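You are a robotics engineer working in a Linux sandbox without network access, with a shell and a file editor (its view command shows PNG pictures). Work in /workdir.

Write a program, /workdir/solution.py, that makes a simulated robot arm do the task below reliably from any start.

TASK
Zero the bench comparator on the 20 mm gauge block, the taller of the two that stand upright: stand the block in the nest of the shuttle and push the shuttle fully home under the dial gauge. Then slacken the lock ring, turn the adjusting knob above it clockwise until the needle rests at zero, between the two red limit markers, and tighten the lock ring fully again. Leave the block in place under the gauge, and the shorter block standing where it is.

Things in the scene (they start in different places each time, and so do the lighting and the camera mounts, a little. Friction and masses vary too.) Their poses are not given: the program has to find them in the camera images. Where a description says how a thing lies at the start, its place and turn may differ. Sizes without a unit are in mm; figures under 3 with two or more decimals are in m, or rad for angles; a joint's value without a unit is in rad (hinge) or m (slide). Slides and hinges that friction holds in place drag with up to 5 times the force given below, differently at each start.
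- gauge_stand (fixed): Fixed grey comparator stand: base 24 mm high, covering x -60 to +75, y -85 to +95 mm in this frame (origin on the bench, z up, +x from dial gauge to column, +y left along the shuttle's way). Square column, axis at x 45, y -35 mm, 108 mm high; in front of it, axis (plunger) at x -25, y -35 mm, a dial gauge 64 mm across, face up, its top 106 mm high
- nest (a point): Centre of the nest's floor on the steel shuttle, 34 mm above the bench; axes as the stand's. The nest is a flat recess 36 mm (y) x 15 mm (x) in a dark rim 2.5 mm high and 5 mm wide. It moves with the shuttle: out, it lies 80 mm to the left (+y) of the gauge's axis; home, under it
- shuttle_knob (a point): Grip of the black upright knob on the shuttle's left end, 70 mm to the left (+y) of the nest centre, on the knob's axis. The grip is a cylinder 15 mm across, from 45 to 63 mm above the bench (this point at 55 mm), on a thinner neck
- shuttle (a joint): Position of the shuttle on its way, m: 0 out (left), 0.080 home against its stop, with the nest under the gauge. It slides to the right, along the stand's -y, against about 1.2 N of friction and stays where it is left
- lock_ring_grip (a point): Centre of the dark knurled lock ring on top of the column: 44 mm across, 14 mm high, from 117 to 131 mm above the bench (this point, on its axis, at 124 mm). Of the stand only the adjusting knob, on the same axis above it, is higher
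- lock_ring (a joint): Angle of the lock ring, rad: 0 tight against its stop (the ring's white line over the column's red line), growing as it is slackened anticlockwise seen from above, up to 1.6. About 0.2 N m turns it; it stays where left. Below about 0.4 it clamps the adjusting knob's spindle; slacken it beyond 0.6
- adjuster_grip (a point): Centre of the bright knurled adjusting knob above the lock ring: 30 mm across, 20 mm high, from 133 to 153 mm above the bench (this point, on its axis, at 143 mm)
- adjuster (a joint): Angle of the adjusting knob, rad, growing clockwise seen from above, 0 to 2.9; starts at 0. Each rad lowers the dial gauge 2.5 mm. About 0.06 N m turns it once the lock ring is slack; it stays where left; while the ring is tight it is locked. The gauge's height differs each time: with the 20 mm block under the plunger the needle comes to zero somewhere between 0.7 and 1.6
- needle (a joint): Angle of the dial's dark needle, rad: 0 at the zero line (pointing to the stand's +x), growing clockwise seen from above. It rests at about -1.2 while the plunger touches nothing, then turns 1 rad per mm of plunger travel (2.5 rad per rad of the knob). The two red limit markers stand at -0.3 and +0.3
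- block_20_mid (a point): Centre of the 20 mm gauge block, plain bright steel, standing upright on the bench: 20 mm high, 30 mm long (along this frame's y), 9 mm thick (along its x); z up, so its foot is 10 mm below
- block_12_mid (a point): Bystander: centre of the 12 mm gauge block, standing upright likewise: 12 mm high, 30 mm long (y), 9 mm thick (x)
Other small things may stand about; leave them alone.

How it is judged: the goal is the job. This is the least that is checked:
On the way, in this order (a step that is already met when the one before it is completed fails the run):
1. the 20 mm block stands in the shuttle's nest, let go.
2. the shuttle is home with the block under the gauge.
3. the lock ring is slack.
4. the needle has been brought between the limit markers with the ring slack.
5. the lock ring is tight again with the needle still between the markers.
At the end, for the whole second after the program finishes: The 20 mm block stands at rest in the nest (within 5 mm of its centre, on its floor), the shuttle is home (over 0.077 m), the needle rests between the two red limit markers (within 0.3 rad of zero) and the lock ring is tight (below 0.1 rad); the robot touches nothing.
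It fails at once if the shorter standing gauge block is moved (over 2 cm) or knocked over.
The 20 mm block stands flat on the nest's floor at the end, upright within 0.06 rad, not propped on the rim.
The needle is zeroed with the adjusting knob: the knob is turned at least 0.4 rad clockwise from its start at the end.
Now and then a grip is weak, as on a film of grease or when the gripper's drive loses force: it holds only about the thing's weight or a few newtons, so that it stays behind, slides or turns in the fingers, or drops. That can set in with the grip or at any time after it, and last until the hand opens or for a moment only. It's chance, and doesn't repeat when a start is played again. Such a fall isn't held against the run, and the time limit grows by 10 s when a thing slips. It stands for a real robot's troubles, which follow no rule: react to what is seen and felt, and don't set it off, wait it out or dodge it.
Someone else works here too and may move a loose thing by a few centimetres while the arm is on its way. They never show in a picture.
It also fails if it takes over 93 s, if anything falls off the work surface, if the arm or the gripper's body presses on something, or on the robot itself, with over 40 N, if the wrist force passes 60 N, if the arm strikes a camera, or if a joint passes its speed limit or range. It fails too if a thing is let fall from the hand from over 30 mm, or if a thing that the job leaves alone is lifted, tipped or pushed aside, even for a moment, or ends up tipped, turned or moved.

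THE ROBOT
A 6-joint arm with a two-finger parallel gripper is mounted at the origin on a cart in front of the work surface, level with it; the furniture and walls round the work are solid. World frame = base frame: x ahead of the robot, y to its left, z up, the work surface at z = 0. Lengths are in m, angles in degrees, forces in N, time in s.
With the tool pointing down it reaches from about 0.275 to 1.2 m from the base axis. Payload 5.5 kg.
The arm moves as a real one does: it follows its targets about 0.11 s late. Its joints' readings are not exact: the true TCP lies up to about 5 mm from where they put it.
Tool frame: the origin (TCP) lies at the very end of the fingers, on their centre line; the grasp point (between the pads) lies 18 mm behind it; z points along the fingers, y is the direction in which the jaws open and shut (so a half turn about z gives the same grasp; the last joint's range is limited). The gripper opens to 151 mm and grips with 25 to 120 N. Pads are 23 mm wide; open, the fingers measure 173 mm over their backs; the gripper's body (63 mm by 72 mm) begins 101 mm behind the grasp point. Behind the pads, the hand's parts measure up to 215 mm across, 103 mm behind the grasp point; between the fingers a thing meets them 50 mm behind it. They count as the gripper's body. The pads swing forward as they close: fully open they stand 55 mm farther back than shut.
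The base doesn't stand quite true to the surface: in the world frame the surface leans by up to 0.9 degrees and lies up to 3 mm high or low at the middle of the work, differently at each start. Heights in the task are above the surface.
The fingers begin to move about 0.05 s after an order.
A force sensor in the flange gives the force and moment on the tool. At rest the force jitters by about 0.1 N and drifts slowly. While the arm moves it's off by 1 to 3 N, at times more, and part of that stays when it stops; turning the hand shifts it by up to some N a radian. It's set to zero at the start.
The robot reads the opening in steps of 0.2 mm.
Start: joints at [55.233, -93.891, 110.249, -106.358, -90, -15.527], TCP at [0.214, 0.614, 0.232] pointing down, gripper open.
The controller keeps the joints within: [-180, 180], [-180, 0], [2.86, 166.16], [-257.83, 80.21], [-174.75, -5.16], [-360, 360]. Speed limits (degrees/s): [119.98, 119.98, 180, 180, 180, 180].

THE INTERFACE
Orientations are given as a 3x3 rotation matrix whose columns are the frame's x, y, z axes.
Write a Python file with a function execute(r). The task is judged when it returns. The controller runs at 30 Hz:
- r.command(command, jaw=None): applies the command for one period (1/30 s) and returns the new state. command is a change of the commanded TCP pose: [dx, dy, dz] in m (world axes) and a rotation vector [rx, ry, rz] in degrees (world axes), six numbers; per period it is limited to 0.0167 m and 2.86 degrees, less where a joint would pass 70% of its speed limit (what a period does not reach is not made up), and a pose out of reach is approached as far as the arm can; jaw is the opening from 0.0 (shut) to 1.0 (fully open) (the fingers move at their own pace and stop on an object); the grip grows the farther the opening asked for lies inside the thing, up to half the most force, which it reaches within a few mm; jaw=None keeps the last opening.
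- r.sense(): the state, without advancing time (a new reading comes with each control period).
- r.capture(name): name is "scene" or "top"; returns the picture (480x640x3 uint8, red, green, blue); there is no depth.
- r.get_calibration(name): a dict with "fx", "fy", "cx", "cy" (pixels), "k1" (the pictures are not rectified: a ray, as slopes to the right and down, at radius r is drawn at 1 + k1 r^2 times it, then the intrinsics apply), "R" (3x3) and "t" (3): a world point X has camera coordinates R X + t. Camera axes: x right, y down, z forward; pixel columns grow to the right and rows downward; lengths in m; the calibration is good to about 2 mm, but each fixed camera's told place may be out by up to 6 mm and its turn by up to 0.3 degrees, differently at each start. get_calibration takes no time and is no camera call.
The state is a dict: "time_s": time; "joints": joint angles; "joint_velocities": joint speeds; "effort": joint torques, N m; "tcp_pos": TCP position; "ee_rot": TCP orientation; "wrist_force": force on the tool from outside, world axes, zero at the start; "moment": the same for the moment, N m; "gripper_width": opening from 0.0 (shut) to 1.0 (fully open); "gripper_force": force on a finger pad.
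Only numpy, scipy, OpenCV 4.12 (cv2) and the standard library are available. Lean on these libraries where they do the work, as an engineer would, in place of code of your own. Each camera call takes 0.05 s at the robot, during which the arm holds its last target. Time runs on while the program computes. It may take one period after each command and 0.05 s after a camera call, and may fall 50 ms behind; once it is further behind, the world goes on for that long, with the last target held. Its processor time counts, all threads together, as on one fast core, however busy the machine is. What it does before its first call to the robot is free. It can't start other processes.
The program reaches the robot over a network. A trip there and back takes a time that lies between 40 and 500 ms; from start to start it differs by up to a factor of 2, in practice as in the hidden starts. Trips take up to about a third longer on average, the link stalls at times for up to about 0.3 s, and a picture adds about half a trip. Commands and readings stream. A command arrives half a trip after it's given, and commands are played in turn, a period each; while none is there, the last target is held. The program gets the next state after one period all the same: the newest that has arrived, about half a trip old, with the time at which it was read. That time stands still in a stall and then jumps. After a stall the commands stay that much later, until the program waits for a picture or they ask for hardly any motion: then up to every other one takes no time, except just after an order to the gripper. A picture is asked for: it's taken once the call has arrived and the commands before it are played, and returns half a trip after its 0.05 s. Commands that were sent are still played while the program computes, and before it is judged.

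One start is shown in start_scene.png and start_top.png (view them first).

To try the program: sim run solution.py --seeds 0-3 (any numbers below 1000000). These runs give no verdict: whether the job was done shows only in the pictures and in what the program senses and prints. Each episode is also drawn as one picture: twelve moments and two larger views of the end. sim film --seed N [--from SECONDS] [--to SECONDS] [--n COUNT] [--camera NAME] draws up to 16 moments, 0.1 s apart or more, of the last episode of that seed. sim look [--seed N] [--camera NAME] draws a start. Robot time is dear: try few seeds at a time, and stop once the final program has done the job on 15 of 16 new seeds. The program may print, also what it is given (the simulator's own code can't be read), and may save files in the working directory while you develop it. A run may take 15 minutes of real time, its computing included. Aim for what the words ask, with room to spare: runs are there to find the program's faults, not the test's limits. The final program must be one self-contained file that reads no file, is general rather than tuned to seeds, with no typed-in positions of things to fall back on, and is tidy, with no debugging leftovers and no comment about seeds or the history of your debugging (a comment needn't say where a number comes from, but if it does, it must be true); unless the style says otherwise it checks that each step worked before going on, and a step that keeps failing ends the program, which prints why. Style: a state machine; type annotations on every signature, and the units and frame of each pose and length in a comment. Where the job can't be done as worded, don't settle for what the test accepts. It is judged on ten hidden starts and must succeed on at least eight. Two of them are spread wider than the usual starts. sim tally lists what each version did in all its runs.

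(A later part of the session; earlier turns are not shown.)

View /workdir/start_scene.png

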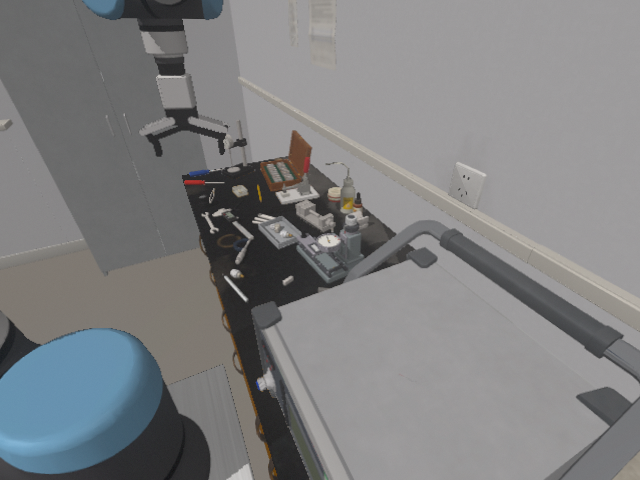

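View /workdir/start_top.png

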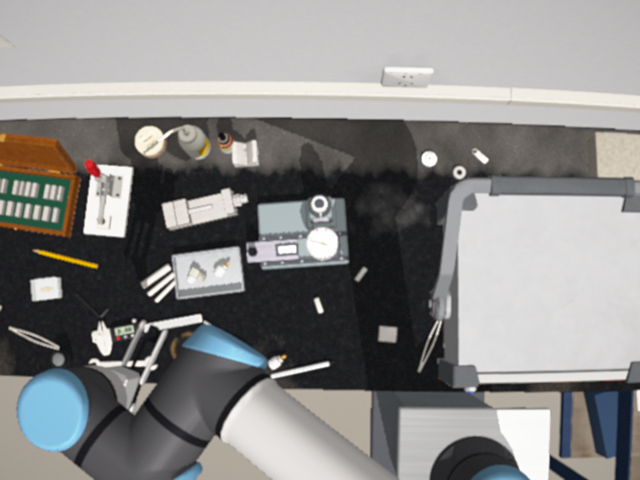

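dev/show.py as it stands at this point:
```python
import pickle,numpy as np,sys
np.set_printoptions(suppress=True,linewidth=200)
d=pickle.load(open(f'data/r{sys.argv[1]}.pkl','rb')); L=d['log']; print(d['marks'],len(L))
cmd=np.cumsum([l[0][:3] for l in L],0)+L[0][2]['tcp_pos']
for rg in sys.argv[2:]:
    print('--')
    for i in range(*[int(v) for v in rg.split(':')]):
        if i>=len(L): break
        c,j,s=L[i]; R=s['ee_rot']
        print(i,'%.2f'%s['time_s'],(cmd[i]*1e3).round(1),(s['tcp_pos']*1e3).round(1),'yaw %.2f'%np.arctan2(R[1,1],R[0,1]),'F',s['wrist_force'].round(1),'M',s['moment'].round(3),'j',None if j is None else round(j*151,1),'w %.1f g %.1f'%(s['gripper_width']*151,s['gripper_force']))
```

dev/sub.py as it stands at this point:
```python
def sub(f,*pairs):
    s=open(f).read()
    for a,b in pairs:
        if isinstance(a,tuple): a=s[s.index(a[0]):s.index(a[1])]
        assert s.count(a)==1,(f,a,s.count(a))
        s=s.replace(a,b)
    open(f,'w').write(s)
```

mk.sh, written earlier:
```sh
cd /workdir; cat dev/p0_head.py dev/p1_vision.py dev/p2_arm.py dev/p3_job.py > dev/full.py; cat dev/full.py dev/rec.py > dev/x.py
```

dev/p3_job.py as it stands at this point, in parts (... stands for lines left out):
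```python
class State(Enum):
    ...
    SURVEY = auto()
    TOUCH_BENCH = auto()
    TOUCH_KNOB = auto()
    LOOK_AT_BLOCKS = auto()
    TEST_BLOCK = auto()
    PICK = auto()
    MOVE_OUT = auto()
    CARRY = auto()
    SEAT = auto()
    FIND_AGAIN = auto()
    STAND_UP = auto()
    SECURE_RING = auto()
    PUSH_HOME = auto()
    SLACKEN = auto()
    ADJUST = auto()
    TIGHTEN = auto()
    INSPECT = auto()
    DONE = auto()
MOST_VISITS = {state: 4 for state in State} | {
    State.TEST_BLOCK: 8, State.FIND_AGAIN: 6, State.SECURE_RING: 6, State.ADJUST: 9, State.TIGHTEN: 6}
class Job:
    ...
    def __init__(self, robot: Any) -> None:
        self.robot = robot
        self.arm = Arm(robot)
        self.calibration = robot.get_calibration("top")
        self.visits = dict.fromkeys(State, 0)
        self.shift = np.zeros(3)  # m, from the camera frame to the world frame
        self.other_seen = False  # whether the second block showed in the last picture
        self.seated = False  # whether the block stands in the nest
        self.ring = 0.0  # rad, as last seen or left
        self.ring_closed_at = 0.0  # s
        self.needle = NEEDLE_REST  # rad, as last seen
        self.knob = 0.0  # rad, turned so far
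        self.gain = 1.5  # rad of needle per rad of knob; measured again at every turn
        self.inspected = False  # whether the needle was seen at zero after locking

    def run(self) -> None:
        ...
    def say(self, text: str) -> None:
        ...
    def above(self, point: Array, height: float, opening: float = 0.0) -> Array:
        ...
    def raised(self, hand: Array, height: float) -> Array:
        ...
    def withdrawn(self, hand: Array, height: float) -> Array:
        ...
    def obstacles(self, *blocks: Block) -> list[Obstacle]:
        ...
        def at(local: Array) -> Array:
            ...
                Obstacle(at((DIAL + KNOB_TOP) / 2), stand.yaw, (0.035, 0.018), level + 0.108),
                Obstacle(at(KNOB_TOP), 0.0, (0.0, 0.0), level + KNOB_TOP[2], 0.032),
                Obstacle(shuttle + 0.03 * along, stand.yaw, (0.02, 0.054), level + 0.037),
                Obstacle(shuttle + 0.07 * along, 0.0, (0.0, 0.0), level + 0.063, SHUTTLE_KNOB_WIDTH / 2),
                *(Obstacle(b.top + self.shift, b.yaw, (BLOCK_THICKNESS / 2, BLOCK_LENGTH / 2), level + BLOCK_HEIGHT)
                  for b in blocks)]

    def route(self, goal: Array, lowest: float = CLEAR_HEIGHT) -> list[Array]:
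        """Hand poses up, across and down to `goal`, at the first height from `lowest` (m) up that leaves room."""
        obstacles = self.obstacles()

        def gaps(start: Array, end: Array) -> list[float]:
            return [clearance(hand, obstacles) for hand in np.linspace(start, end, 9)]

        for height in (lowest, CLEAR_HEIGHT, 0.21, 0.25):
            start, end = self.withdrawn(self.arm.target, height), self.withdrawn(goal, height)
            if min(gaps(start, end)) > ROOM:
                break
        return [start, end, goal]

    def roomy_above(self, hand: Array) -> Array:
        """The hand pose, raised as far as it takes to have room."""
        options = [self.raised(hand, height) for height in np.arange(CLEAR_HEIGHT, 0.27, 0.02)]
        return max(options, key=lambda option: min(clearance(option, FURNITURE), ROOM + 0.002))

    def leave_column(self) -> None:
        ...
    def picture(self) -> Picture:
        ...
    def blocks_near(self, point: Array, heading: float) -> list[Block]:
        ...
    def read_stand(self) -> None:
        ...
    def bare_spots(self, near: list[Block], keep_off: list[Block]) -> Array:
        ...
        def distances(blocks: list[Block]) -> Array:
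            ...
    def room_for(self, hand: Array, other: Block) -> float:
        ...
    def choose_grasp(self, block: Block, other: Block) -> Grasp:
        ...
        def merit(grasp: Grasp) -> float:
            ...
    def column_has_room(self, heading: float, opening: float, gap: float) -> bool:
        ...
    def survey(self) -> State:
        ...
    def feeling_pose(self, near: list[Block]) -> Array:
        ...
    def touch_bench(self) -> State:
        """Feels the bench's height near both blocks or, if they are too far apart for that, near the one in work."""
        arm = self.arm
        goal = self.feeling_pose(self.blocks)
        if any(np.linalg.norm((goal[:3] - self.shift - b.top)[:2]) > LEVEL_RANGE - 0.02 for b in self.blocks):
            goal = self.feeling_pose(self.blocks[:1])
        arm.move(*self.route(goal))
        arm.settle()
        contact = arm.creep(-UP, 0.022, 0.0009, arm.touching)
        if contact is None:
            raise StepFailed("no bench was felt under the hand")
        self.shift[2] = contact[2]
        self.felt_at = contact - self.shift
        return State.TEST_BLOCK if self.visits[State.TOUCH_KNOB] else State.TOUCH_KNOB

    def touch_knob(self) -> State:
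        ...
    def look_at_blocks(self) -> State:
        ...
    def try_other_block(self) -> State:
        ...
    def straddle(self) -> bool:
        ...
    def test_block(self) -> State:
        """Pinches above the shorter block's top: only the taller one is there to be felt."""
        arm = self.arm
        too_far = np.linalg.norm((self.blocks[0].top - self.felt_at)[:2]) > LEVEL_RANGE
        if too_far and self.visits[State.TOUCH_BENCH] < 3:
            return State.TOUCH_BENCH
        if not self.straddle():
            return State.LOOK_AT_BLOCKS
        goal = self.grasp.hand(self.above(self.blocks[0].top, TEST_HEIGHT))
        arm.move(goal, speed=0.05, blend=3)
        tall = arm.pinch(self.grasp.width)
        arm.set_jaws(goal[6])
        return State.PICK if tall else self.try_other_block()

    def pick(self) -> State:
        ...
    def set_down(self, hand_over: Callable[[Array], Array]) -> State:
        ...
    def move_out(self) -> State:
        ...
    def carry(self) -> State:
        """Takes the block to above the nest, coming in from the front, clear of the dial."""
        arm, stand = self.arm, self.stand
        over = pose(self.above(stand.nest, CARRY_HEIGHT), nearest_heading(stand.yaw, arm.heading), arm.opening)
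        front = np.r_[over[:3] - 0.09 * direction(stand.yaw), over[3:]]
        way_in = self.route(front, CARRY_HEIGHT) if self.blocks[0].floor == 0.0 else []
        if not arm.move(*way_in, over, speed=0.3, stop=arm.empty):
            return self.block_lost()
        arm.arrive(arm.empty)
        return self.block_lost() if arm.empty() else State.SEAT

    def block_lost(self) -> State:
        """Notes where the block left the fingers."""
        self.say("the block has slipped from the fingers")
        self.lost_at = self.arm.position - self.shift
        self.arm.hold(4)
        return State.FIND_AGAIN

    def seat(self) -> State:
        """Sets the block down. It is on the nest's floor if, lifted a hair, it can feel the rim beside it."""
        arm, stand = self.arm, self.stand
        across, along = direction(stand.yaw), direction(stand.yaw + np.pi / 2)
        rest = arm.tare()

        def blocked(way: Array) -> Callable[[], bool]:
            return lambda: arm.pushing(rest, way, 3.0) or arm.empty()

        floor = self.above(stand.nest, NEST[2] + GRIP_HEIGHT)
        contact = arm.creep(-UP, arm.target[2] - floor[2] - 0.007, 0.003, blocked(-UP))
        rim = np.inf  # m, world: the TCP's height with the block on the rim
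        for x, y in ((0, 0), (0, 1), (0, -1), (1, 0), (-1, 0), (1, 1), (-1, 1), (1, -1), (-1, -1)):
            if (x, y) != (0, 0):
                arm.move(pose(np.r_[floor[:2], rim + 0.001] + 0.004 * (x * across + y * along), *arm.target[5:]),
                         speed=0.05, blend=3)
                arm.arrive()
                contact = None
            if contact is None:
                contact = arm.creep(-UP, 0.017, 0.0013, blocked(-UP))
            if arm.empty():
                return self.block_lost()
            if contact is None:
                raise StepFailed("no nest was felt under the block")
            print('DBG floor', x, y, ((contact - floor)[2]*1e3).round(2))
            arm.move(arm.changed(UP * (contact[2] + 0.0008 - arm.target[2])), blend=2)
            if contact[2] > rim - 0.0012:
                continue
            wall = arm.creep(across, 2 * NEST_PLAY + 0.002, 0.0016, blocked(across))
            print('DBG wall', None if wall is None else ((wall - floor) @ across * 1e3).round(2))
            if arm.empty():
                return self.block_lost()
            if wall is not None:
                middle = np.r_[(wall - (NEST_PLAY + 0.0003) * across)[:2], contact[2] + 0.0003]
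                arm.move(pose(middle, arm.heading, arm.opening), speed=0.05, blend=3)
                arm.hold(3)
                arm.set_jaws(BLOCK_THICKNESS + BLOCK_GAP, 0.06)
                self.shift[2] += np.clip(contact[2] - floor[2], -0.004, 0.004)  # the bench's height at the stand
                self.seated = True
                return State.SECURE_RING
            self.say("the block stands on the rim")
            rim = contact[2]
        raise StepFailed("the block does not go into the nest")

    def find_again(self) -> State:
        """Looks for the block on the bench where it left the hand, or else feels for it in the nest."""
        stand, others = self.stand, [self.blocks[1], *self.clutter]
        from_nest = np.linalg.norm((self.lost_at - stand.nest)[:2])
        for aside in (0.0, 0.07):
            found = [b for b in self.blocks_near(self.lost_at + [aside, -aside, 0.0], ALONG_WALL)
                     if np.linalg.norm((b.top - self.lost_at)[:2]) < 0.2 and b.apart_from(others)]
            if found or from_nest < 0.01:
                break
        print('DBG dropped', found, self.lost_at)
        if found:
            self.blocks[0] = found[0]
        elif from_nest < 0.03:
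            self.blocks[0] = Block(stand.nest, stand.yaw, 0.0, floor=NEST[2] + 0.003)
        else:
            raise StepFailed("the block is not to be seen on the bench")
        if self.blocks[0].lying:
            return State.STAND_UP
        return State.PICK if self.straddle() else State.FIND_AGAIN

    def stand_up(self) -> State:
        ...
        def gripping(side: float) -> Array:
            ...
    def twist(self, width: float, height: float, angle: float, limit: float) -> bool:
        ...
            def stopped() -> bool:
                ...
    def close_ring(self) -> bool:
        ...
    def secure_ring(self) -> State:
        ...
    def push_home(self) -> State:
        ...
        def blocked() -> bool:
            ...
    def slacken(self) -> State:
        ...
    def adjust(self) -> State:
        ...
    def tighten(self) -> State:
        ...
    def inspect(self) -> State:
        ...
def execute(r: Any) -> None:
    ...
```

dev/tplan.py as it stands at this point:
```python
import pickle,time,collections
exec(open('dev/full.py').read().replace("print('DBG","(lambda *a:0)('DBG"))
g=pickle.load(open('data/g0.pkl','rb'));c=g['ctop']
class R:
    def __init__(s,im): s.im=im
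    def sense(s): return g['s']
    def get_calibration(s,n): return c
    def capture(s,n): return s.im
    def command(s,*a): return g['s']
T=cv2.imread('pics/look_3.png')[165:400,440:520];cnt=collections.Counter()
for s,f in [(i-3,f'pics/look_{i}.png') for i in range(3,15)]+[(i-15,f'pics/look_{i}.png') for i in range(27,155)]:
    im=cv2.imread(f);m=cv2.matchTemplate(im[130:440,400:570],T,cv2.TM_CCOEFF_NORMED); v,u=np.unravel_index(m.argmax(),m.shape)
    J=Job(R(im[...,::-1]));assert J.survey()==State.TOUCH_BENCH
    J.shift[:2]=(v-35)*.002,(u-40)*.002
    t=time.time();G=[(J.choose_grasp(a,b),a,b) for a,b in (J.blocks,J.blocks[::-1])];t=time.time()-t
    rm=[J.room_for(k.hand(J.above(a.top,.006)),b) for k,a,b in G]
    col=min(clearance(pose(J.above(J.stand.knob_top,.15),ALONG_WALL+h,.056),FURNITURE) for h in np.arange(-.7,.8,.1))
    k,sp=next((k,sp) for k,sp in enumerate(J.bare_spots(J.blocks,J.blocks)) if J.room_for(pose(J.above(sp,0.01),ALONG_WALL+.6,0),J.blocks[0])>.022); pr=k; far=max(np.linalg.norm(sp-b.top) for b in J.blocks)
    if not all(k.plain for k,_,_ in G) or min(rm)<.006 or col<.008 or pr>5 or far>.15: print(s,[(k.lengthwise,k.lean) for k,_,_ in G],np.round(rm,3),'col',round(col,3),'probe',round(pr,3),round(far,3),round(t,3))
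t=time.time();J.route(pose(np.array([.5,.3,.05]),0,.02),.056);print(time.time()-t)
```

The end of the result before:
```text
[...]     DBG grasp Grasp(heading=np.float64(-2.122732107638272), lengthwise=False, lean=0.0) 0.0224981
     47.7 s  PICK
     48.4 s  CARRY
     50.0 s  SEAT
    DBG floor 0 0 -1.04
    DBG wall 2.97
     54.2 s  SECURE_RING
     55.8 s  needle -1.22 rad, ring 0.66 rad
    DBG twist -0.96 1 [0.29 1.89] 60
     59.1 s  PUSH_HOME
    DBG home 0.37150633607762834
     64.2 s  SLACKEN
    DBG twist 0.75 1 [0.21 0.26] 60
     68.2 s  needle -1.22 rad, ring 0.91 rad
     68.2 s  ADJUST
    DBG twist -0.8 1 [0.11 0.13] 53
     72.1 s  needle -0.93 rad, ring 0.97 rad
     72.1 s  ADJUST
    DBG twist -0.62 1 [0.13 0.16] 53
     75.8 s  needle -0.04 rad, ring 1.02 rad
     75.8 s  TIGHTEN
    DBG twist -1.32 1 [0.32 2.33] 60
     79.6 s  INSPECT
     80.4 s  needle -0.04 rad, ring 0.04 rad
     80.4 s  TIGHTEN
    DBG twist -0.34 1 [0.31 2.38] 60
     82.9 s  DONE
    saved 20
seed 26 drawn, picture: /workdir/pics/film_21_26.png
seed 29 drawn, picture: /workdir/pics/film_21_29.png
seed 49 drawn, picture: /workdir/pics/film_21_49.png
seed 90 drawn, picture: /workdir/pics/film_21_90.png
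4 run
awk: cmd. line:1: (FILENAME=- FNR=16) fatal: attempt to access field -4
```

```bash
cd /workdir; for k in 19 20; do python3 dev/show.py $k $(python3 -c "
import pickle;d=pickle.load(open('data/r$k.pkl','rb'));i=[i for m,i in d['marks'] if m=='CARRY'][0];print(f'{i-4}:{i+18}')") | tail -n +2| cut -c1-160; done; sim tally | tail -4
```

```text
--
951 33.67 [402.4 378.1   7.4] [402.3 378.1   7.4] yaw -2.96 F [1.4 2.7 0.2] M [ 0.011 -0.017  0.104] j None w 12.4 g 0.0
952 33.71 [402.4 378.1   7.4] [402.4 378.1   7.4] yaw -2.96 F [1.3 2.7 0.4] M [ 0.006 -0.024  0.104] j None w 10.4 g 0.0
953 33.73 [402.4 378.1   7.4] [402.4 378.1   7.4] yaw -2.96 F [1.  2.4 1.7] M [-0.05  -0.031  0.1  ] j None w 8.9 g 1.7
954 33.77 [402.4 378.1   7.4] [402.6 378.2   7.6] yaw -2.96 F [1.2 2.7 4.4] M [-0.105  0.216  0.102] j None w 7.3 g 21.8
955 33.81 [402.4 378.1   8.9] [402.6 378.2   7.7] yaw -2.96 F [0.7 2.2 4.3] M [-0.221  0.308  0.1  ] j None w 7.3 g 23.2
956 33.83 [402.4 378.1  11.7] [402.6 378.2   7.7] yaw -2.96 F [0.9 2.2 4.4] M [-0.194  0.278  0.103] j None w 7.3 g 23.2
957 33.88 [402.4 378.1  16. ] [402.6 378.2   7.7] yaw -2.96 F [0.8 2.2 4.2] M [-0.182  0.275  0.103] j None w 7.3 g 23.2
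958 33.91 [402.4 378.1  21.7] [402.6 378.2   7.7] yaw -2.96 F [1.7 2.6 3.1] M [-0.076  0.012  0.087] j None w 7.3 g 23.0
959 33.94 [402.4 378.1  28.9] [402.6 378.2   7.6] yaw -2.96 F [1.6 2.3 3.1] M [-0.058  0.041  0.103] j None w 7.3 g 23.1
960 33.98 [402.6 378.1  36. ] [402.6 378.2   7.7] yaw -2.96 F [2.1 3.2 0.6] M [ 0.137 -0.224  0.088] j None w 7.3 g 22.7
961 34.01 [403.  377.9  43.2] [402.4 378.1   8. ] yaw -2.96 F [ 1.2  2.4 -1.9] M [ 0.01  -0.008  0.085] j None w 8.0 g 15.1
962 34.04 [404.7 377.8  48.9] [402.1 378.    9.1] yaw -2.96 F [ 1.   2.9 -2.3] M [ 0.006 -0.012  0.097] j None w 8.6 g 5.1
963 34.07 [407.9 377.9  53.2] [402.  377.9  10.6] yaw -2.96 F [ 1.1  2.6 -2.4] M [-0.014  0.115  0.104] j None w 8.9 g 1.9
964 34.11 [412.4 378.   56.1] [401.9 377.8  14.8] yaw -2.96 F [ 2.7  3.3 -3.2] M [ 0.034 -0.046  0.098] j None w 8.9 g 1.7
965 34.14 [418.4 378.3  57.5] [401.8 377.8  19.6] yaw -2.96 F [ 1.8  3.1 -2.6] M [-0.012  0.046  0.097] j None w 8.9 g 1.4
966 34.17 [425.8 378.7  57.6] [401.9 377.8  24. ] yaw -2.96 F [ 2.   3.4 -1.6] M [-0.001  0.042  0.102] j None w 8.9 g 0.0
967 34.21 [434.4 379.3  57.6] [402.4 377.8  32.1] yaw -2.97 F [0.7 2.4 0.3] M [0.022 0.161 0.088] j None w 6.6 g 0.0
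968 34.24 [434.4 379.3  57.6] [403.2 377.9  38.6] yaw -2.98 F [0.4 2.9 0.1] M [-0.003  0.252  0.088] j None w 6.6 g 0.0
969 34.27 [434.4 379.3  57.6] [404.9 378.   44.6] yaw -2.99 F [0.6 2.8 1.1] M [-0.019  0.326  0.08 ] j None w 6.6 g 0.0
970 34.31 [434.4 379.3  57.6] [407.7 378.1  49.5] yaw -3.00 F [0.4 2.4 2.4] M [-0.009  0.385  0.101] j None w 6.6 g 0.0
971 34.34 [434.4 379.3  57.6] [411.7 378.3  53.1] yaw -3.02 F [0.2 1.4 2.1] M [-0.033  0.411  0.078] j None w 6.6 g 0.0
972 34.38 [434.4 379.3  59.4] [417.  378.6  55.4] yaw -3.03 F [0.4 1.7 1.7] M [-0.032  0.393  0.095] j None w 6.6 g 0.0
--
1217 42.87 [290.4 213.    5.5] [290.4 213.    5.5] yaw -2.12 F [-0.7 -0.2  0.1] M [-0.013  0.024  0.003] j None w 12.4 g 0.0
1218 42.89 [290.4 213.    5.5] [290.4 213.    5.5] yaw -2.12 F [-0.7 -0.1  0.3] M [-0.011  0.025  0.014] j None w 10.6 g 0.0
1219 42.93 [290.4 213.    5.5] [290.4 213.    5.5] yaw -2.12 F [-1.4 -0.   3.3] M [-0.012  0.401  0.012] j None w 8.6 g 4.0
1220 42.97 [290.4 213.    5.5] [290.7 213.1   5.7] yaw -2.12 F [-0.7 -0.6  4. ] M [0.027 0.192 0.026] j None w 7.3 g 21.0
1221 43.00 [290.4 213.    6.9] [290.7 213.1   5.7] yaw -2.12 F [-1.5 -0.4  4.2] M [0.014 0.282 0.03 ] j None w 7.3 g 22.4
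1222 43.03 [290.4 213.    9.8] [290.7 213.1   5.7] yaw -2.12 F [-1.5 -0.6  4.2] M [-0.003  0.302  0.027] j None w 7.3 g 22.5
1223 43.07 [290.4 213.   14.1] [290.7 213.1   5.7] yaw -2.12 F [-1.4 -0.5  4. ] M [0.015 0.301 0.023] j None w 7.3 g 22.4
1224 43.10 [290.4 213.   19.8] [290.7 213.1   5.7] yaw -2.12 F [-1.4 -0.6  4.2] M [0.021 0.287 0.034] j None w 7.3 g 22.4
1225 43.12 [290.4 213.   26.9] [290.7 213.1   5.7] yaw -2.12 F [-0.2 -0.4  2. ] M [ 0.062 -0.18   0.028] j None w 7.3 g 22.2
1226 43.17 [291.  213.8  34.1] [290.5 213.    6.1] yaw -2.12 F [-0.8 -0.4 -1.8] M [-0.031  0.009  0.018] j None w 7.3 g 21.9
1227 43.20 [292.  215.5  41.3] [290.2 213.    7.2] yaw -2.12 F [-1.5 -0.4 -3.1] M [-0.036  0.009  0.031] j None w 7.3 g 20.8
1228 43.23 [293.6 217.9  47. ] [290.  212.9   9.4] yaw -2.12 F [-0.9  0.  -3. ] M [-0.026  0.031  0.023] j None w 8.6 g 5.7
1229 43.27 [295.6 221.2  51.3] [289.8 212.9  12.9] yaw -2.12 F [-1.   0.8 -2.8] M [-0.02  -0.     0.002] j None w 8.6 g 5.2
1230 43.29 [298.2 225.3  54.2] [289.8 212.9  16.4] yaw -2.12 F [-0.7 -0.7 -2.9] M [-0.091  0.034  0.017] j None w 8.6 g 4.3
1231 43.33 [301.4 230.2  55.6] [290.  213.1  22.1] yaw -2.12 F [-0.4 -0.5 -2.5] M [-0.145  0.063  0.015] j None w 7.7 g 0.0
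1232 43.37 [305.  235.9  55.6] [290.7 214.   30.2] yaw -2.13 F [-1.6 -1.4 -0.5] M [-0.2    0.117  0.018] j None w 6.6 g 0.0
1233 43.40 [305.  235.9  55.6] [291.8 215.4  36.7] yaw -2.14 F [-2.  -1.3 -0.1] M [-0.225  0.121  0.033] j None w 6.6 g 0.0
1234 43.43 [305.  235.9  55.6] [293.4 217.5  42.6] yaw -2.16 F [-1.3 -2.2 -0.3] M [-0.237  0.107  0.008] j None w 6.6 g 0.0
1235 43.46 [305.  235.9  55.6] [294.9 219.6  46.4] yaw -2.17 F [-1.  -2.7  1. ] M [-0.265  0.145  0.023] j None w 6.6 g 0.0
1236 43.50 [305.  235.9  55.6] [297.9 224.   51.2] yaw -2.21 F [-2.3 -1.6  1.8] M [-0.249  0.149  0.031] j None w 6.6 g 0.0
1237 43.53 [305.  235.9  57.4] [300.8 228.2  53.6] yaw -2.24 F [-0.5  1.5  1.2] M [ 0.264 -0.171  0.011] j None w 6.6 g 0.0
1238 43.57 [305.  235.9  61.1] [303.  231.6  55. ] yaw -2.27 F [-0.2  1.5  0.5] M [ 0.371 -0.302  0.014] j None w 6.6 g 0.0
version 7, dev/y.py: 2 runs, on seeds 5-6; peak wrist force 32 N, highest fall 10 mm, largest shift of a thing to be left alone 0 mm
version 8, dev/x.py: 4 runs, on seeds 29,49,60,130; peak wrist force 71 N, highest fall 0 mm, largest shift of a thing to be left alone 0 mm
version 9, dev/x.py: 4 runs, on seeds 26,29,49,90; peak wrist force 35 N, highest fall 0 mm, largest shift of a thing to be left alone 0 mm
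The program as it stands hasn't run.
```

```bash
cd /workdir; python3 - <<'E'
import sys;sys.path.insert(0,'dev')
from sub import sub
sub('dev/p3_job.py',
(("    def route(self","    def roomy_above"),'''    def way_is_free(self, start: Array, end: Array) -> bool:
        """Whether the straight way between two hand poses leaves room, or at least leads out of a tight place."""
        obstacles = self.obstacles()
        gaps = [clearance(hand, obstacles) for hand in np.linspace(start, end, 10)]
        return min(gaps) > max(0.004, min(ROOM, gaps[0] - 0.001))

    def route(self, goal: Array, lowest: float = CLEAR_HEIGHT) -> list[Array]:
        """Hand poses up, across and down to `goal`, at the first height from `lowest` (m) up that leaves room."""
        for height in (lowest, CLEAR_HEIGHT, 0.21, 0.25):
            start, end = self.withdrawn(self.arm.target, height), self.withdrawn(goal, height)
            if self.way_is_free(start, end):
                break
        return [start, end, goal]

'''),
(("        front = np.r_[over","        if not arm.move(*way_in"),'''        across = direction(stand.yaw)
        start, front = self.raised(arm.target, CARRY_HEIGHT), np.r_[over[:3] - 0.09 * across, over[3:]]
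        corner = np.r_[start[:3] - max((start - front)[:3] @ across + 0.01, 0.0) * across, start[3:]]
        if self.blocks[0].floor > 0.0:
            way_in = [start]
        elif self.way_is_free(start, corner) and self.way_is_free(corner, front):
            way_in = [start, corner, front]
        else:
            way_in = self.route(front, CARRY_HEIGHT)
'''),
('"""Takes the block to above the nest, coming in from the front, clear of the dial."""','"""Takes the block to above the nest, low and round the front of the stand where there is room."""'),
("""        if too_far and self.visits[State.TOUCH_BENCH] < 3:""","""        if too_far and self.felt_for is not self.blocks[0]:"""),
("""            goal = self.feeling_pose(self.blocks[:1])
""","""            goal, self.felt_for = self.feeling_pose(self.blocks[:1]), self.blocks[0]
"""),
("        self.other_seen = False ","        self.felt_for: Block | None = None  # the block, if any, beside which alone the bench was felt\n        self.other_seen = False "),
)
sub('dev/tplan.py',("    col=min(","""    for k,a,b in G:
        if not k.plain: continue
        J.arm.target=k.hand(J.above(a.top,.006),.0066); J.blocks=[a,b]; mv=[]; J.arm.move=lambda *g,**kw:mv.append(g) or True; J.arm.arrive=lambda *a:True; J.carry(); cnt[round(max(h[2] for h in mv[0]),3)]+=1
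    col=min("""),("t=time.time();J.route","print(cnt);t=time.time();J.route"))
E
sh dev/mk.sh; python3 dev/tplan.py | tail -2
cat > dev/f2.py <<'E'
class Faulty(Job):
    def __init__(s,r):
        super().__init__(r); s.mode=int(abs(s.calibration['t'][0])*1e6)%2; s.n=0
    def drop(s):
        w=s.arm.opening; s.arm.step(s.arm.changed(opening=.013)); s.arm.hold(9); s.arm.step(s.arm.changed(opening=w)); s.arm.hold(10)
    def seat(s):
        if s.visits[State.SEAT]==1 and MODE==0: s.drop()
        return super().seat()
    def carry(s):
        if s.visits[State.CARRY]==1 and MODE==1:
            arm=s.arm; orig=arm.step; k=[0]
            def step(t=None):
                k[0]+=1; t=(arm.target if t is None else t).copy()
                if 14<=k[0]<=20: t[6]=.013
                elif k[0]>20: t[6]=.0066
                orig(t)
            arm.step=step; st=super().carry(); arm.step=orig; return st
        return super().carry()
    def twist(s,width,height,angle,limit):
        v=s.visits
        slip=MODE==0 and ((v[State.SLACKEN]==1 and v[State.ADJUST]==0) or (v[State.ADJUST]==2 and v[State.TIGHTEN]==0) or v[State.TIGHTEN]==1)
        return super().twist(width+(.008 if slip else 0),height,angle,limit)
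def execute(r):
    try: Faulty(r).run()
    except StepFailed as f: print('Stopped',f)
E
for m in 0 1; do (cat dev/full.py; echo MODE=$m; cat dev/f2.py dev/rec.py) > dev/y$m.py; sim run dev/y$m.py --seeds $((7+m*3)) 2>&1 | grep -v "DBG needle\|DBG ring\|DBG Stand\|DBG \[\|DBG gain" | cut -c1-250; done
```

```text
Counter({np.float64(0.056): 265, np.float64(0.175): 4})
0.020092487335205078
seed 7: ran (38.44 s, 0.56 s of it while the program computed)
  peaks (forces smoothed over 0.04 s; joint_speed as a share of its limit): {'wrist_N': 31.36, 'joint_speed': 0.51}
  printed:
      0.0 s  SURVEY
      0.0 s  TOUCH_BENCH
      5.4 s  TOUCH_KNOB
    DBG shift [-7.3 -4.1  1.1]
     11.9 s  SECURE_RING
     12.8 s  needle -1.21 rad, ring 0.25 rad
    DBG twist -0.55 1 [0.25 2.21] 60
     15.8 s  LOOK_AT_BLOCKS
    DBG moved {0: (array([-0.,  0.,  0.]), 0.94), 1: (array([0., 0., 0.]), 0.93)}
     16.7 s  TEST_BLOCK
    DBG grasp Grasp(heading=np.float64(-1.653275974426218), lengthwise=False, lean=0.0) 0.0505588
     20.4 s  TEST_BLOCK
    DBG grasp Grasp(heading=np.float64(-1.726986158609885), lengthwise=False, lean=0.0) 0.041446635766361775
     23.5 s  PICK
     24.2 s  CARRY
     26.2 s  SEAT
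    DBG floor 0 0 15.9
    DBG wall None
     28.9 s  the block stands on the rim
    DBG floor 0 1 15.78
    DBG floor 0 -1 15.72
    DBG floor 1 0 15.59
    DBG floor -1 0 15.91
    DBG floor 1 1 15.6
    DBG floor -1 1 15.96
    DBG floor 1 -1 15.59
    DBG floor -1 -1 15.85
    Stopped the block does not go into the nest
    saved 21
seed 7 drawn, picture: /workdir/pics/film_22_7.png
1 run
seed 10: ran (84.24 s, 1.07 s of it while the program computed)
  peaks (forces smoothed over 0.04 s; joint_speed as a share of its limit): {'wrist_N': 31.27, 'joint_speed': 0.6}
  printed:
      0.0 s  SURVEY
      0.0 s  TOUCH_BENCH
      5.6 s  TOUCH_KNOB
    DBG shift [ 3.7 -5.8  2.4]
     12.1 s  SECURE_RING
     12.9 s  needle -1.22 rad, ring 0.24 rad
    DBG twist -0.54 1 [0.28 1.82] 58
     16.0 s  LOOK_AT_BLOCKS
    DBG moved {0: (array([1.5, 0.9, 0. ]), 0.93)}
     16.9 s  TEST_BLOCK
    DBG grasp Grasp(heading=np.float64(-1.2480286581429005), lengthwise=False, lean=0.0) 0.04609467871736306
     20.9 s  LOOK_AT_BLOCKS
    DBG moved {0: (array([0. , 0.4, 0. ]), 0.94), 1: (array([-1.5, -0.8,  0. ]), 0.95)}
     22.1 s  TEST_BLOCK
    DBG grasp Grasp(heading=np.float64(-0.697560389434905), lengthwise=False, lean=0.0) 0.028916704225578075
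     26.1 s  PICK
     26.9 s  CARRY
     27.8 s  the block has slipped from the fingers
     27.9 s  FIND_AGAIN
    DBG dropped [Block(top=array([0.47054725, 0.22823261, 0.007     ]), yaw=np.float64(2.8045651627567505), score=0.9641824969278914, lying=True, floor=0.0)] [0.505235   0.2689392  0.05624928]
     29.6 s  STAND_UP
    DBG setdown [ 6.73187707e-02 -1.06083129e-04 -6.81018504e+00] 20.28615653514862
     40.2 s  FIND_AGAIN
    DBG dropped [Block(top=array([0.4801648 , 0.21933613, 0.016     ]), yaw=np.float64(-1.5746588356228828), score=0.9462234621292395, lying=False, floor=0.0)] [0.48  0.22  0.016]
    DBG grasp Grasp(heading=np.float64(-1.5746588356228828), lengthwise=False, lean=0.0) 0.029804214459471345
     45.4 s  PICK
     46.2 s  CARRY
     48.1 s  SEAT
    DBG floor 0 0 -0.68
    DBG wall 2.99
     53.0 s  SECURE_RING
     54.6 s  needle -1.22 rad, ring 0.61 rad
    DBG twist -0.91 1 [0.28 2.18] 58
     58.0 s  PUSH_HOME
    DBG home 0.26219152011430963
     64.0 s  SLACKEN
    DBG twist 0.75 1 [0.17 0.24] 58
     68.2 s  needle -1.22 rad, ring 0.91 rad
     68.2 s  ADJUST
    DBG twist -0.8 1 [0.07 0.11] 50
     72.1 s  needle -1.19 rad, ring 0.99 rad
     72.1 s  ADJUST
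    DBG twist -0.58 1 [0.09 0.12] 50
     75.6 s  needle -0.49 rad, ring 1.04 rad
     75.6 s  ADJUST
    DBG twist -0.33 1 [0.1  0.14] 50
     78.8 s  needle -0.02 rad, ring 1.10 rad
     78.8 s  TIGHTEN
    DBG twist -1.4 1 [0.29 2.08] 58
     82.8 s  DONE
    saved 22
seed 10 drawn, picture: /workdir/pics/film_23_10.png
1 run
```

```bash
cd /workdir; python3 dev/show.py 21 $(python3 -c "
import pickle;d=pickle.load(open('data/r21.pkl','rb'));i=[i for m,i in d['marks'] if m=='SEAT'][0];print(f'{i}:{i+100}:3')") | tail -n +2| cut -c1-160
```

```text
--
744 26.28 [592.6 271.8  57.1] [592.5 271.7  57. ] yaw 2.99 F [-5.7 -3.4 -0.4] M [-0.096  0.087 -0.087] j 13.0 w 7.3 g 21.9
747 26.38 [592.6 271.8  57.1] [592.6 271.7  57. ] yaw 2.99 F [-5.4 -3.4 -0.4] M [-0.084  0.125 -0.08 ] j None w 7.3 g 21.9
750 26.48 [592.6 271.8  57.1] [592.6 271.7  57. ] yaw 2.99 F [-5.5 -3.4  0. ] M [-0.098  0.125 -0.093] j None w 12.6 g 0.0
753 26.58 [592.6 271.8  57.1] [592.6 271.8  57. ] yaw 2.99 F [-5.5 -3.5 -0.1] M [-0.093  0.132 -0.081] j None w 13.1 g 0.0
756 26.68 [592.6 271.8  57.1] [592.6 271.8  57.1] yaw 2.99 F [-5.4 -3.4 -0.1] M [-0.094  0.125 -0.079] j None w 13.1 g 0.0
759 26.77 [592.6 271.8  57.1] [592.6 271.8  57.1] yaw 2.99 F [-5.1 -3.4  0.1] M [-0.094  0.042 -0.087] j None w 11.5 g 0.1
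762 26.88 [592.6 271.8  57.1] [592.8 271.8  57.2] yaw 2.99 F [-5.6 -3.5  1.8] M [-0.128  0.237 -0.077] j None w 7.1 g 14.5
765 26.98 [592.6 271.8  57.1] [592.8 271.8  57.2] yaw 2.99 F [-5.6 -3.5  1.8] M [-0.124  0.241 -0.075] j None w 7.1 g 14.5
768 27.08 [592.6 271.8  57.1] [592.8 271.8  57.2] yaw 2.99 F [-5.7 -3.5  2. ] M [-0.121  0.226 -0.07 ] j None w 7.1 g 14.5
771 27.18 [592.6 271.8  55.9] [592.8 271.8  57.2] yaw 2.99 F [-5.5 -3.7  1.9] M [-0.13   0.233 -0.085] j None w 7.1 g 14.5
774 27.28 [592.6 271.8  54.2] [592.8 271.8  57.2] yaw 2.99 F [-5.8 -3.3  2.1] M [-0.13   0.276 -0.093] j None w 7.1 g 14.5
777 27.38 [592.6 271.8  57. ] [593.2 271.9  56.8] yaw 2.99 F [-7.1 -3.9 14.5] M [-0.283  1.005 -0.087] j None w 7.1 g 16.0
780 27.48 [593.  271.7  57.8] [594.1 272.   56.2] yaw 2.99 F [-8.1 -4.1 24.3] M [-0.427  1.243 -0.092] j None w 7.1 g 17.9
783 27.58 [593.9 271.6  57.8] [593.7 271.9  56.9] yaw 2.99 F [-5.2 -4.1  2.2] M [-0.315  0.054 -0.081] j None w 7.1 g 15.0
786 27.68 [594.5 271.5  57.8] [593.  271.8  57.6] yaw 2.99 F [-5.4 -3.6 -0.2] M [-0.09   0.165 -0.074] j None w 7.1 g 14.7
789 27.78 [595.  271.4  57.8] [593.7 271.6  57.7] yaw 2.99 F [-5.3 -3.6 -0.2] M [-0.101  0.132 -0.081] j None w 7.1 g 14.7
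792 27.88 [595.8 271.3  57.8] [594.4 271.5  57.7] yaw 2.99 F [-5.2 -3.8 -0.3] M [-0.096  0.096 -0.088] j None w 7.1 g 14.7
795 27.98 [596.2 271.2  57.8] [594.8 271.4  57.7] yaw 2.99 F [-5.3 -3.7 -0.6] M [-0.093  0.137 -0.085] j None w 7.1 g 14.7
798 28.08 [596.9 271.1  57.8] [595.5 271.3  57.7] yaw 2.99 F [-5.6 -3.7 -0.4] M [-0.096  0.099 -0.085] j None w 7.1 g 14.7
801 28.18 [597.4 271.1  57.8] [596.  271.3  57.7] yaw 2.99 F [-5.5 -3.5 -0.2] M [-0.103  0.129 -0.088] j None w 7.1 g 14.7
804 28.28 [598.  271.   57.8] [596.6 271.2  57.7] yaw 2.99 F [-5.2 -3.2 -0.2] M [-0.091  0.13  -0.079] j None w 7.1 g 14.7
807 28.38 [598.6 270.9  57.8] [597.2 271.1  57.7] yaw 2.99 F [-5.4 -3.3 -0.4] M [-0.09   0.119 -0.089] j None w 7.1 g 14.7
810 28.48 [599.2 270.8  57.8] [597.8 271.   57.7] yaw 2.99 F [-5.6 -3.4 -0.1] M [-0.084  0.13  -0.08 ] j None w 7.1 g 14.7
813 28.58 [599.8 270.7  57.8] [598.4 270.9  57.7] yaw 2.99 F [-5.6 -3.2 -0.5] M [-0.095  0.122 -0.091] j None w 7.1 g 14.7
816 28.68 [600.4 270.6  57.8] [599.  270.8  57.7] yaw 2.99 F [-5.5 -3.3 -0.7] M [-0.075  0.127 -0.074] j None w 7.1 g 14.7
819 28.78 [600.6 270.6  57.8] [599.6 270.7  57.7] yaw 2.99 F [-5.4 -3.3 -0.6] M [-0.081  0.129 -0.083] j None w 7.1 g 14.7
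822 28.88 [600.6 270.6  57.8] [600.2 270.6  57.7] yaw 2.99 F [-5.5 -3.2 -0.4] M [-0.082  0.12  -0.087] j None w 7.1 g 14.7
825 28.98 [597.8 272.5  57.8] [600.5 270.6  57.7] yaw 2.99 F [-5.5 -3.5 -0.4] M [-0.09   0.113 -0.077] j None w 7.1 g 14.7
828 29.08 [594.  275.2  57.9] [600.4 270.7  57.7] yaw 2.99 F [-5.  -3.5 -0.3] M [-0.118  0.07  -0.092] j None w 7.1 g 14.7
831 29.18 [593.2 275.7  58. ] [598.5 272.   57.8] yaw 2.99 F [-4.7 -3.9 -0.2] M [-0.139  0.05  -0.074] j None w 7.1 g 14.7
834 29.28 [593.2 275.7  58. ] [595.1 274.4  57.8] yaw 2.99 F [-5.8 -3.3 -0.2] M [-0.031  0.209 -0.071] j None w 7.1 g 14.7
837 29.38 [593.2 275.7  57.7] [593.5 275.5  57.9] yaw 2.99 F [-4.9 -3.5 -0.2] M [-0.057  0.176 -0.087] j None w 7.1 g 14.7
840 29.48 [593.2 275.7  56.9] [593.2 275.7  57.9] yaw 2.99 F [-4.8 -3.6 -0.4] M [-0.091  0.119 -0.084] j None w 7.1 g 14.7
843 29.58 [593.2 275.7  56.6] [593.2 275.7  57.8] yaw 2.99 F [-5.  -3.7 -0.4] M [-0.105  0.123 -0.078] j None w 7.1 g 14.7
```

```bash
cd /workdir; python3 - <<'E'
import sys;sys.path.insert(0,'dev')
from sub import sub
sub('dev/p3_job.py',
("""            print('DBG floor',""","""            if contact[2] > floor[2] + 0.008:
                self.say("the block has slid down in the fingers")
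                arm.set_jaws(BLOCK_THICKNESS + BLOCK_GAP, 0.06)
                self.blocks[0], self.grasp = self.block_in_nest(), Grasp(arm.heading)
                return State.PICK
            print('DBG floor',"""),
("Block(stand.nest, stand.yaw, 0.0, floor=NEST[2] + 0.003)","self.block_in_nest()"),
("    def seat(self)",'''    def block_in_nest(self) -> Block:
        """The block taken to stand in the nest or on its rim."""
        return Block(self.stand.nest, self.stand.yaw, 0.0, floor=NEST[2] + 0.003)

    def seat(self)'''),
("                self.shift[2] += np.clip(contact[2] - floor[2], -0.004, 0.004)  # the bench's height at the stand\n",
"                if self.blocks[0].floor == 0.0:  # gripped at a known height, it tells the bench's height here\n                    self.shift[2] += np.clip(contact[2] - floor[2], -0.004, 0.004)\n"))
E
sh dev/mk.sh; m=0; (cat dev/full.py; echo MODE=$m; cat dev/f2.py dev/rec.py) > dev/y$m.py; sim run dev/y$m.py --seeds 7-8 2>&1 | grep -v "DBG needle\|DBG ring\|DBG Stand\|DBG \[\|DBG gain\|DBG moved\|DBG grasp" | cut -c1-250
```

```text
seed 7: stopped at 84.36 s: the force at the wrist passed 60 N (84.36 s, 0.53 s of it while the program computed)
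  peaks (forces smoothed over 0.04 s; joint_speed as a share of its limit): {'wrist_N': 60.97, 'joint_speed': 0.51}
  printed:
      0.0 s  SURVEY
      0.0 s  TOUCH_BENCH
      5.4 s  TOUCH_KNOB
    DBG shift [ 6.5 -4.1  1.1]
     11.9 s  SECURE_RING
     12.8 s  needle -1.21 rad, ring 0.24 rad
    DBG twist -0.54 1 [0.22 2.19] 59
     15.8 s  LOOK_AT_BLOCKS
     16.7 s  TEST_BLOCK
     20.3 s  TEST_BLOCK
     23.5 s  PICK
     24.2 s  CARRY
     26.2 s  SEAT
     27.4 s  the block has slid down in the fingers
     27.8 s  PICK
     31.2 s  CARRY
     31.7 s  SEAT
    DBG floor 0 0 3.11
    DBG wall None
     35.3 s  the block stands on the rim
    DBG floor 0 1 3.11
    DBG floor 0 -1 3.04
    DBG floor 1 0 3.07
    DBG floor -1 0 2.97
    DBG floor 1 1 3.11
    DBG floor -1 1 3.05
    DBG floor 1 -1 3.04
    DBG floor -1 -1 0.5
    DBG wall -2.82
     44.6 s  SECURE_RING
     46.5 s  needle -1.21 rad, ring 0.47 rad
    DBG twist -0.77 1 [0.24 1.85] 59
     49.6 s  PUSH_HOME
    DBG home 0.2306371422762297
     54.5 s  SLACKEN
    DBG twist 0.75 1 [0.14 0.23] 4
     59.4 s  needle -1.21 rad, ring 0.18 rad
     59.4 s  SLACKEN
    DBG twist 0.75 1 [0.18 0.31] 60
     64.1 s  needle -1.21 rad, ring 0.99 rad
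     64.1 s  ADJUST
    DBG twist -0.8 1 [0.18 0.21] 55
     68.6 s  needle -1.01 rad, ring 1.06 rad
     68.6 s  ADJUST
    DBG twist -0.67 1 [-0.02  0.03] 1
     72.2 s  needle -1.01 rad, ring 1.12 rad
     72.2 s  ADJUST
    DBG twist -0.67 1 [0.19 0.24] 54
     76.5 s  needle -0.07 rad, ring 1.18 rad
     76.5 s  TIGHTEN
    DBG twist -1.48 1 [0.2 0.4] 8
     81.5 s  the ring's stop was not felt
     81.5 s  INSPECT
     82.4 s  needle -0.06 rad, ring 1.12 rad
     82.4 s  TIGHTEN
    saved 23
seed 8: ran (83.94 s, 0.77 s of it while the program computed)
  peaks (forces smoothed over 0.04 s; joint_speed as a share of its limit): {'wrist_N': 31.03, 'joint_speed': 0.54}; upsets: ['block_20 was moved 16 mm at 1.8 s']
  printed:
      0.0 s  SURVEY
      0.0 s  TOUCH_BENCH
      6.1 s  TOUCH_KNOB
    DBG shift [ 3.9 -1.2  0.9]
     13.0 s  SECURE_RING
     13.9 s  needle -1.21 rad, ring 0.29 rad
    DBG twist -0.59 1 [0.29 2.36] 60
     16.9 s  LOOK_AT_BLOCKS
     17.8 s  TEST_BLOCK
     21.8 s  PICK
     22.5 s  CARRY
     24.2 s  SEAT
     25.1 s  the block has slipped from the fingers
     25.2 s  FIND_AGAIN
    DBG dropped [] [0.52771448 0.3033525  0.05599416]
     30.6 s  PICK
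     34.0 s  CARRY
     34.5 s  SEAT
    DBG floor 0 0 7.76
    DBG wall 3.91
     37.4 s  SECURE_RING
     39.0 s  needle -1.23 rad, ring 0.39 rad
    DBG twist -0.69 1 [0.3  2.26] 59
     42.2 s  PUSH_HOME
    DBG home -0.1504109593056834
     47.2 s  SLACKEN
    DBG twist 0.75 1 [-0.01  0.01] 0
     51.4 s  needle -1.21 rad, ring 0.21 rad
     51.4 s  SLACKEN
    DBG twist 0.74 1 [0.23 0.28] 60
     55.4 s  needle -1.21 rad, ring hidden
     55.4 s  ADJUST
    DBG twist -0.8 1 [0.08 0.13] 51
     59.3 s  needle -1.16 rad, ring 1.04 rad
     59.3 s  ADJUST
    DBG twist -0.58 1 [-0.    0.01] 0
     62.8 s  needle -1.16 rad, ring 1.09 rad
     62.8 s  ADJUST
    DBG twist -0.58 1 [0.12 0.14] 51
     66.4 s  needle -0.43 rad, ring 1.15 rad
     66.4 s  ADJUST
    DBG twist -0.29 1 [0.13 0.18] 51
     69.6 s  needle -0.02 rad, ring 1.18 rad
     69.6 s  TIGHTEN
    DBG twist -1.48 1 [-0.02  0.01] 0
     74.0 s  the ring's stop was not felt
     74.0 s  INSPECT
     74.9 s  needle -0.02 rad, ring 1.17 rad
     74.9 s  TIGHTEN
    DBG twist -1.47 1 [0.29 2.26] 60
     79.0 s  INSPECT
     79.9 s  needle -0.01 rad, ring 0.05 rad
     79.9 s  TIGHTEN
    DBG twist -0.35 1 [0.31 1.91] 60
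     82.5 s  DONE
    saved 24
seed 7 drawn, picture: /workdir/pics/film_25_7.png
seed 8 drawn, picture: /workdir/pics/film_25_8.png
2 run
```

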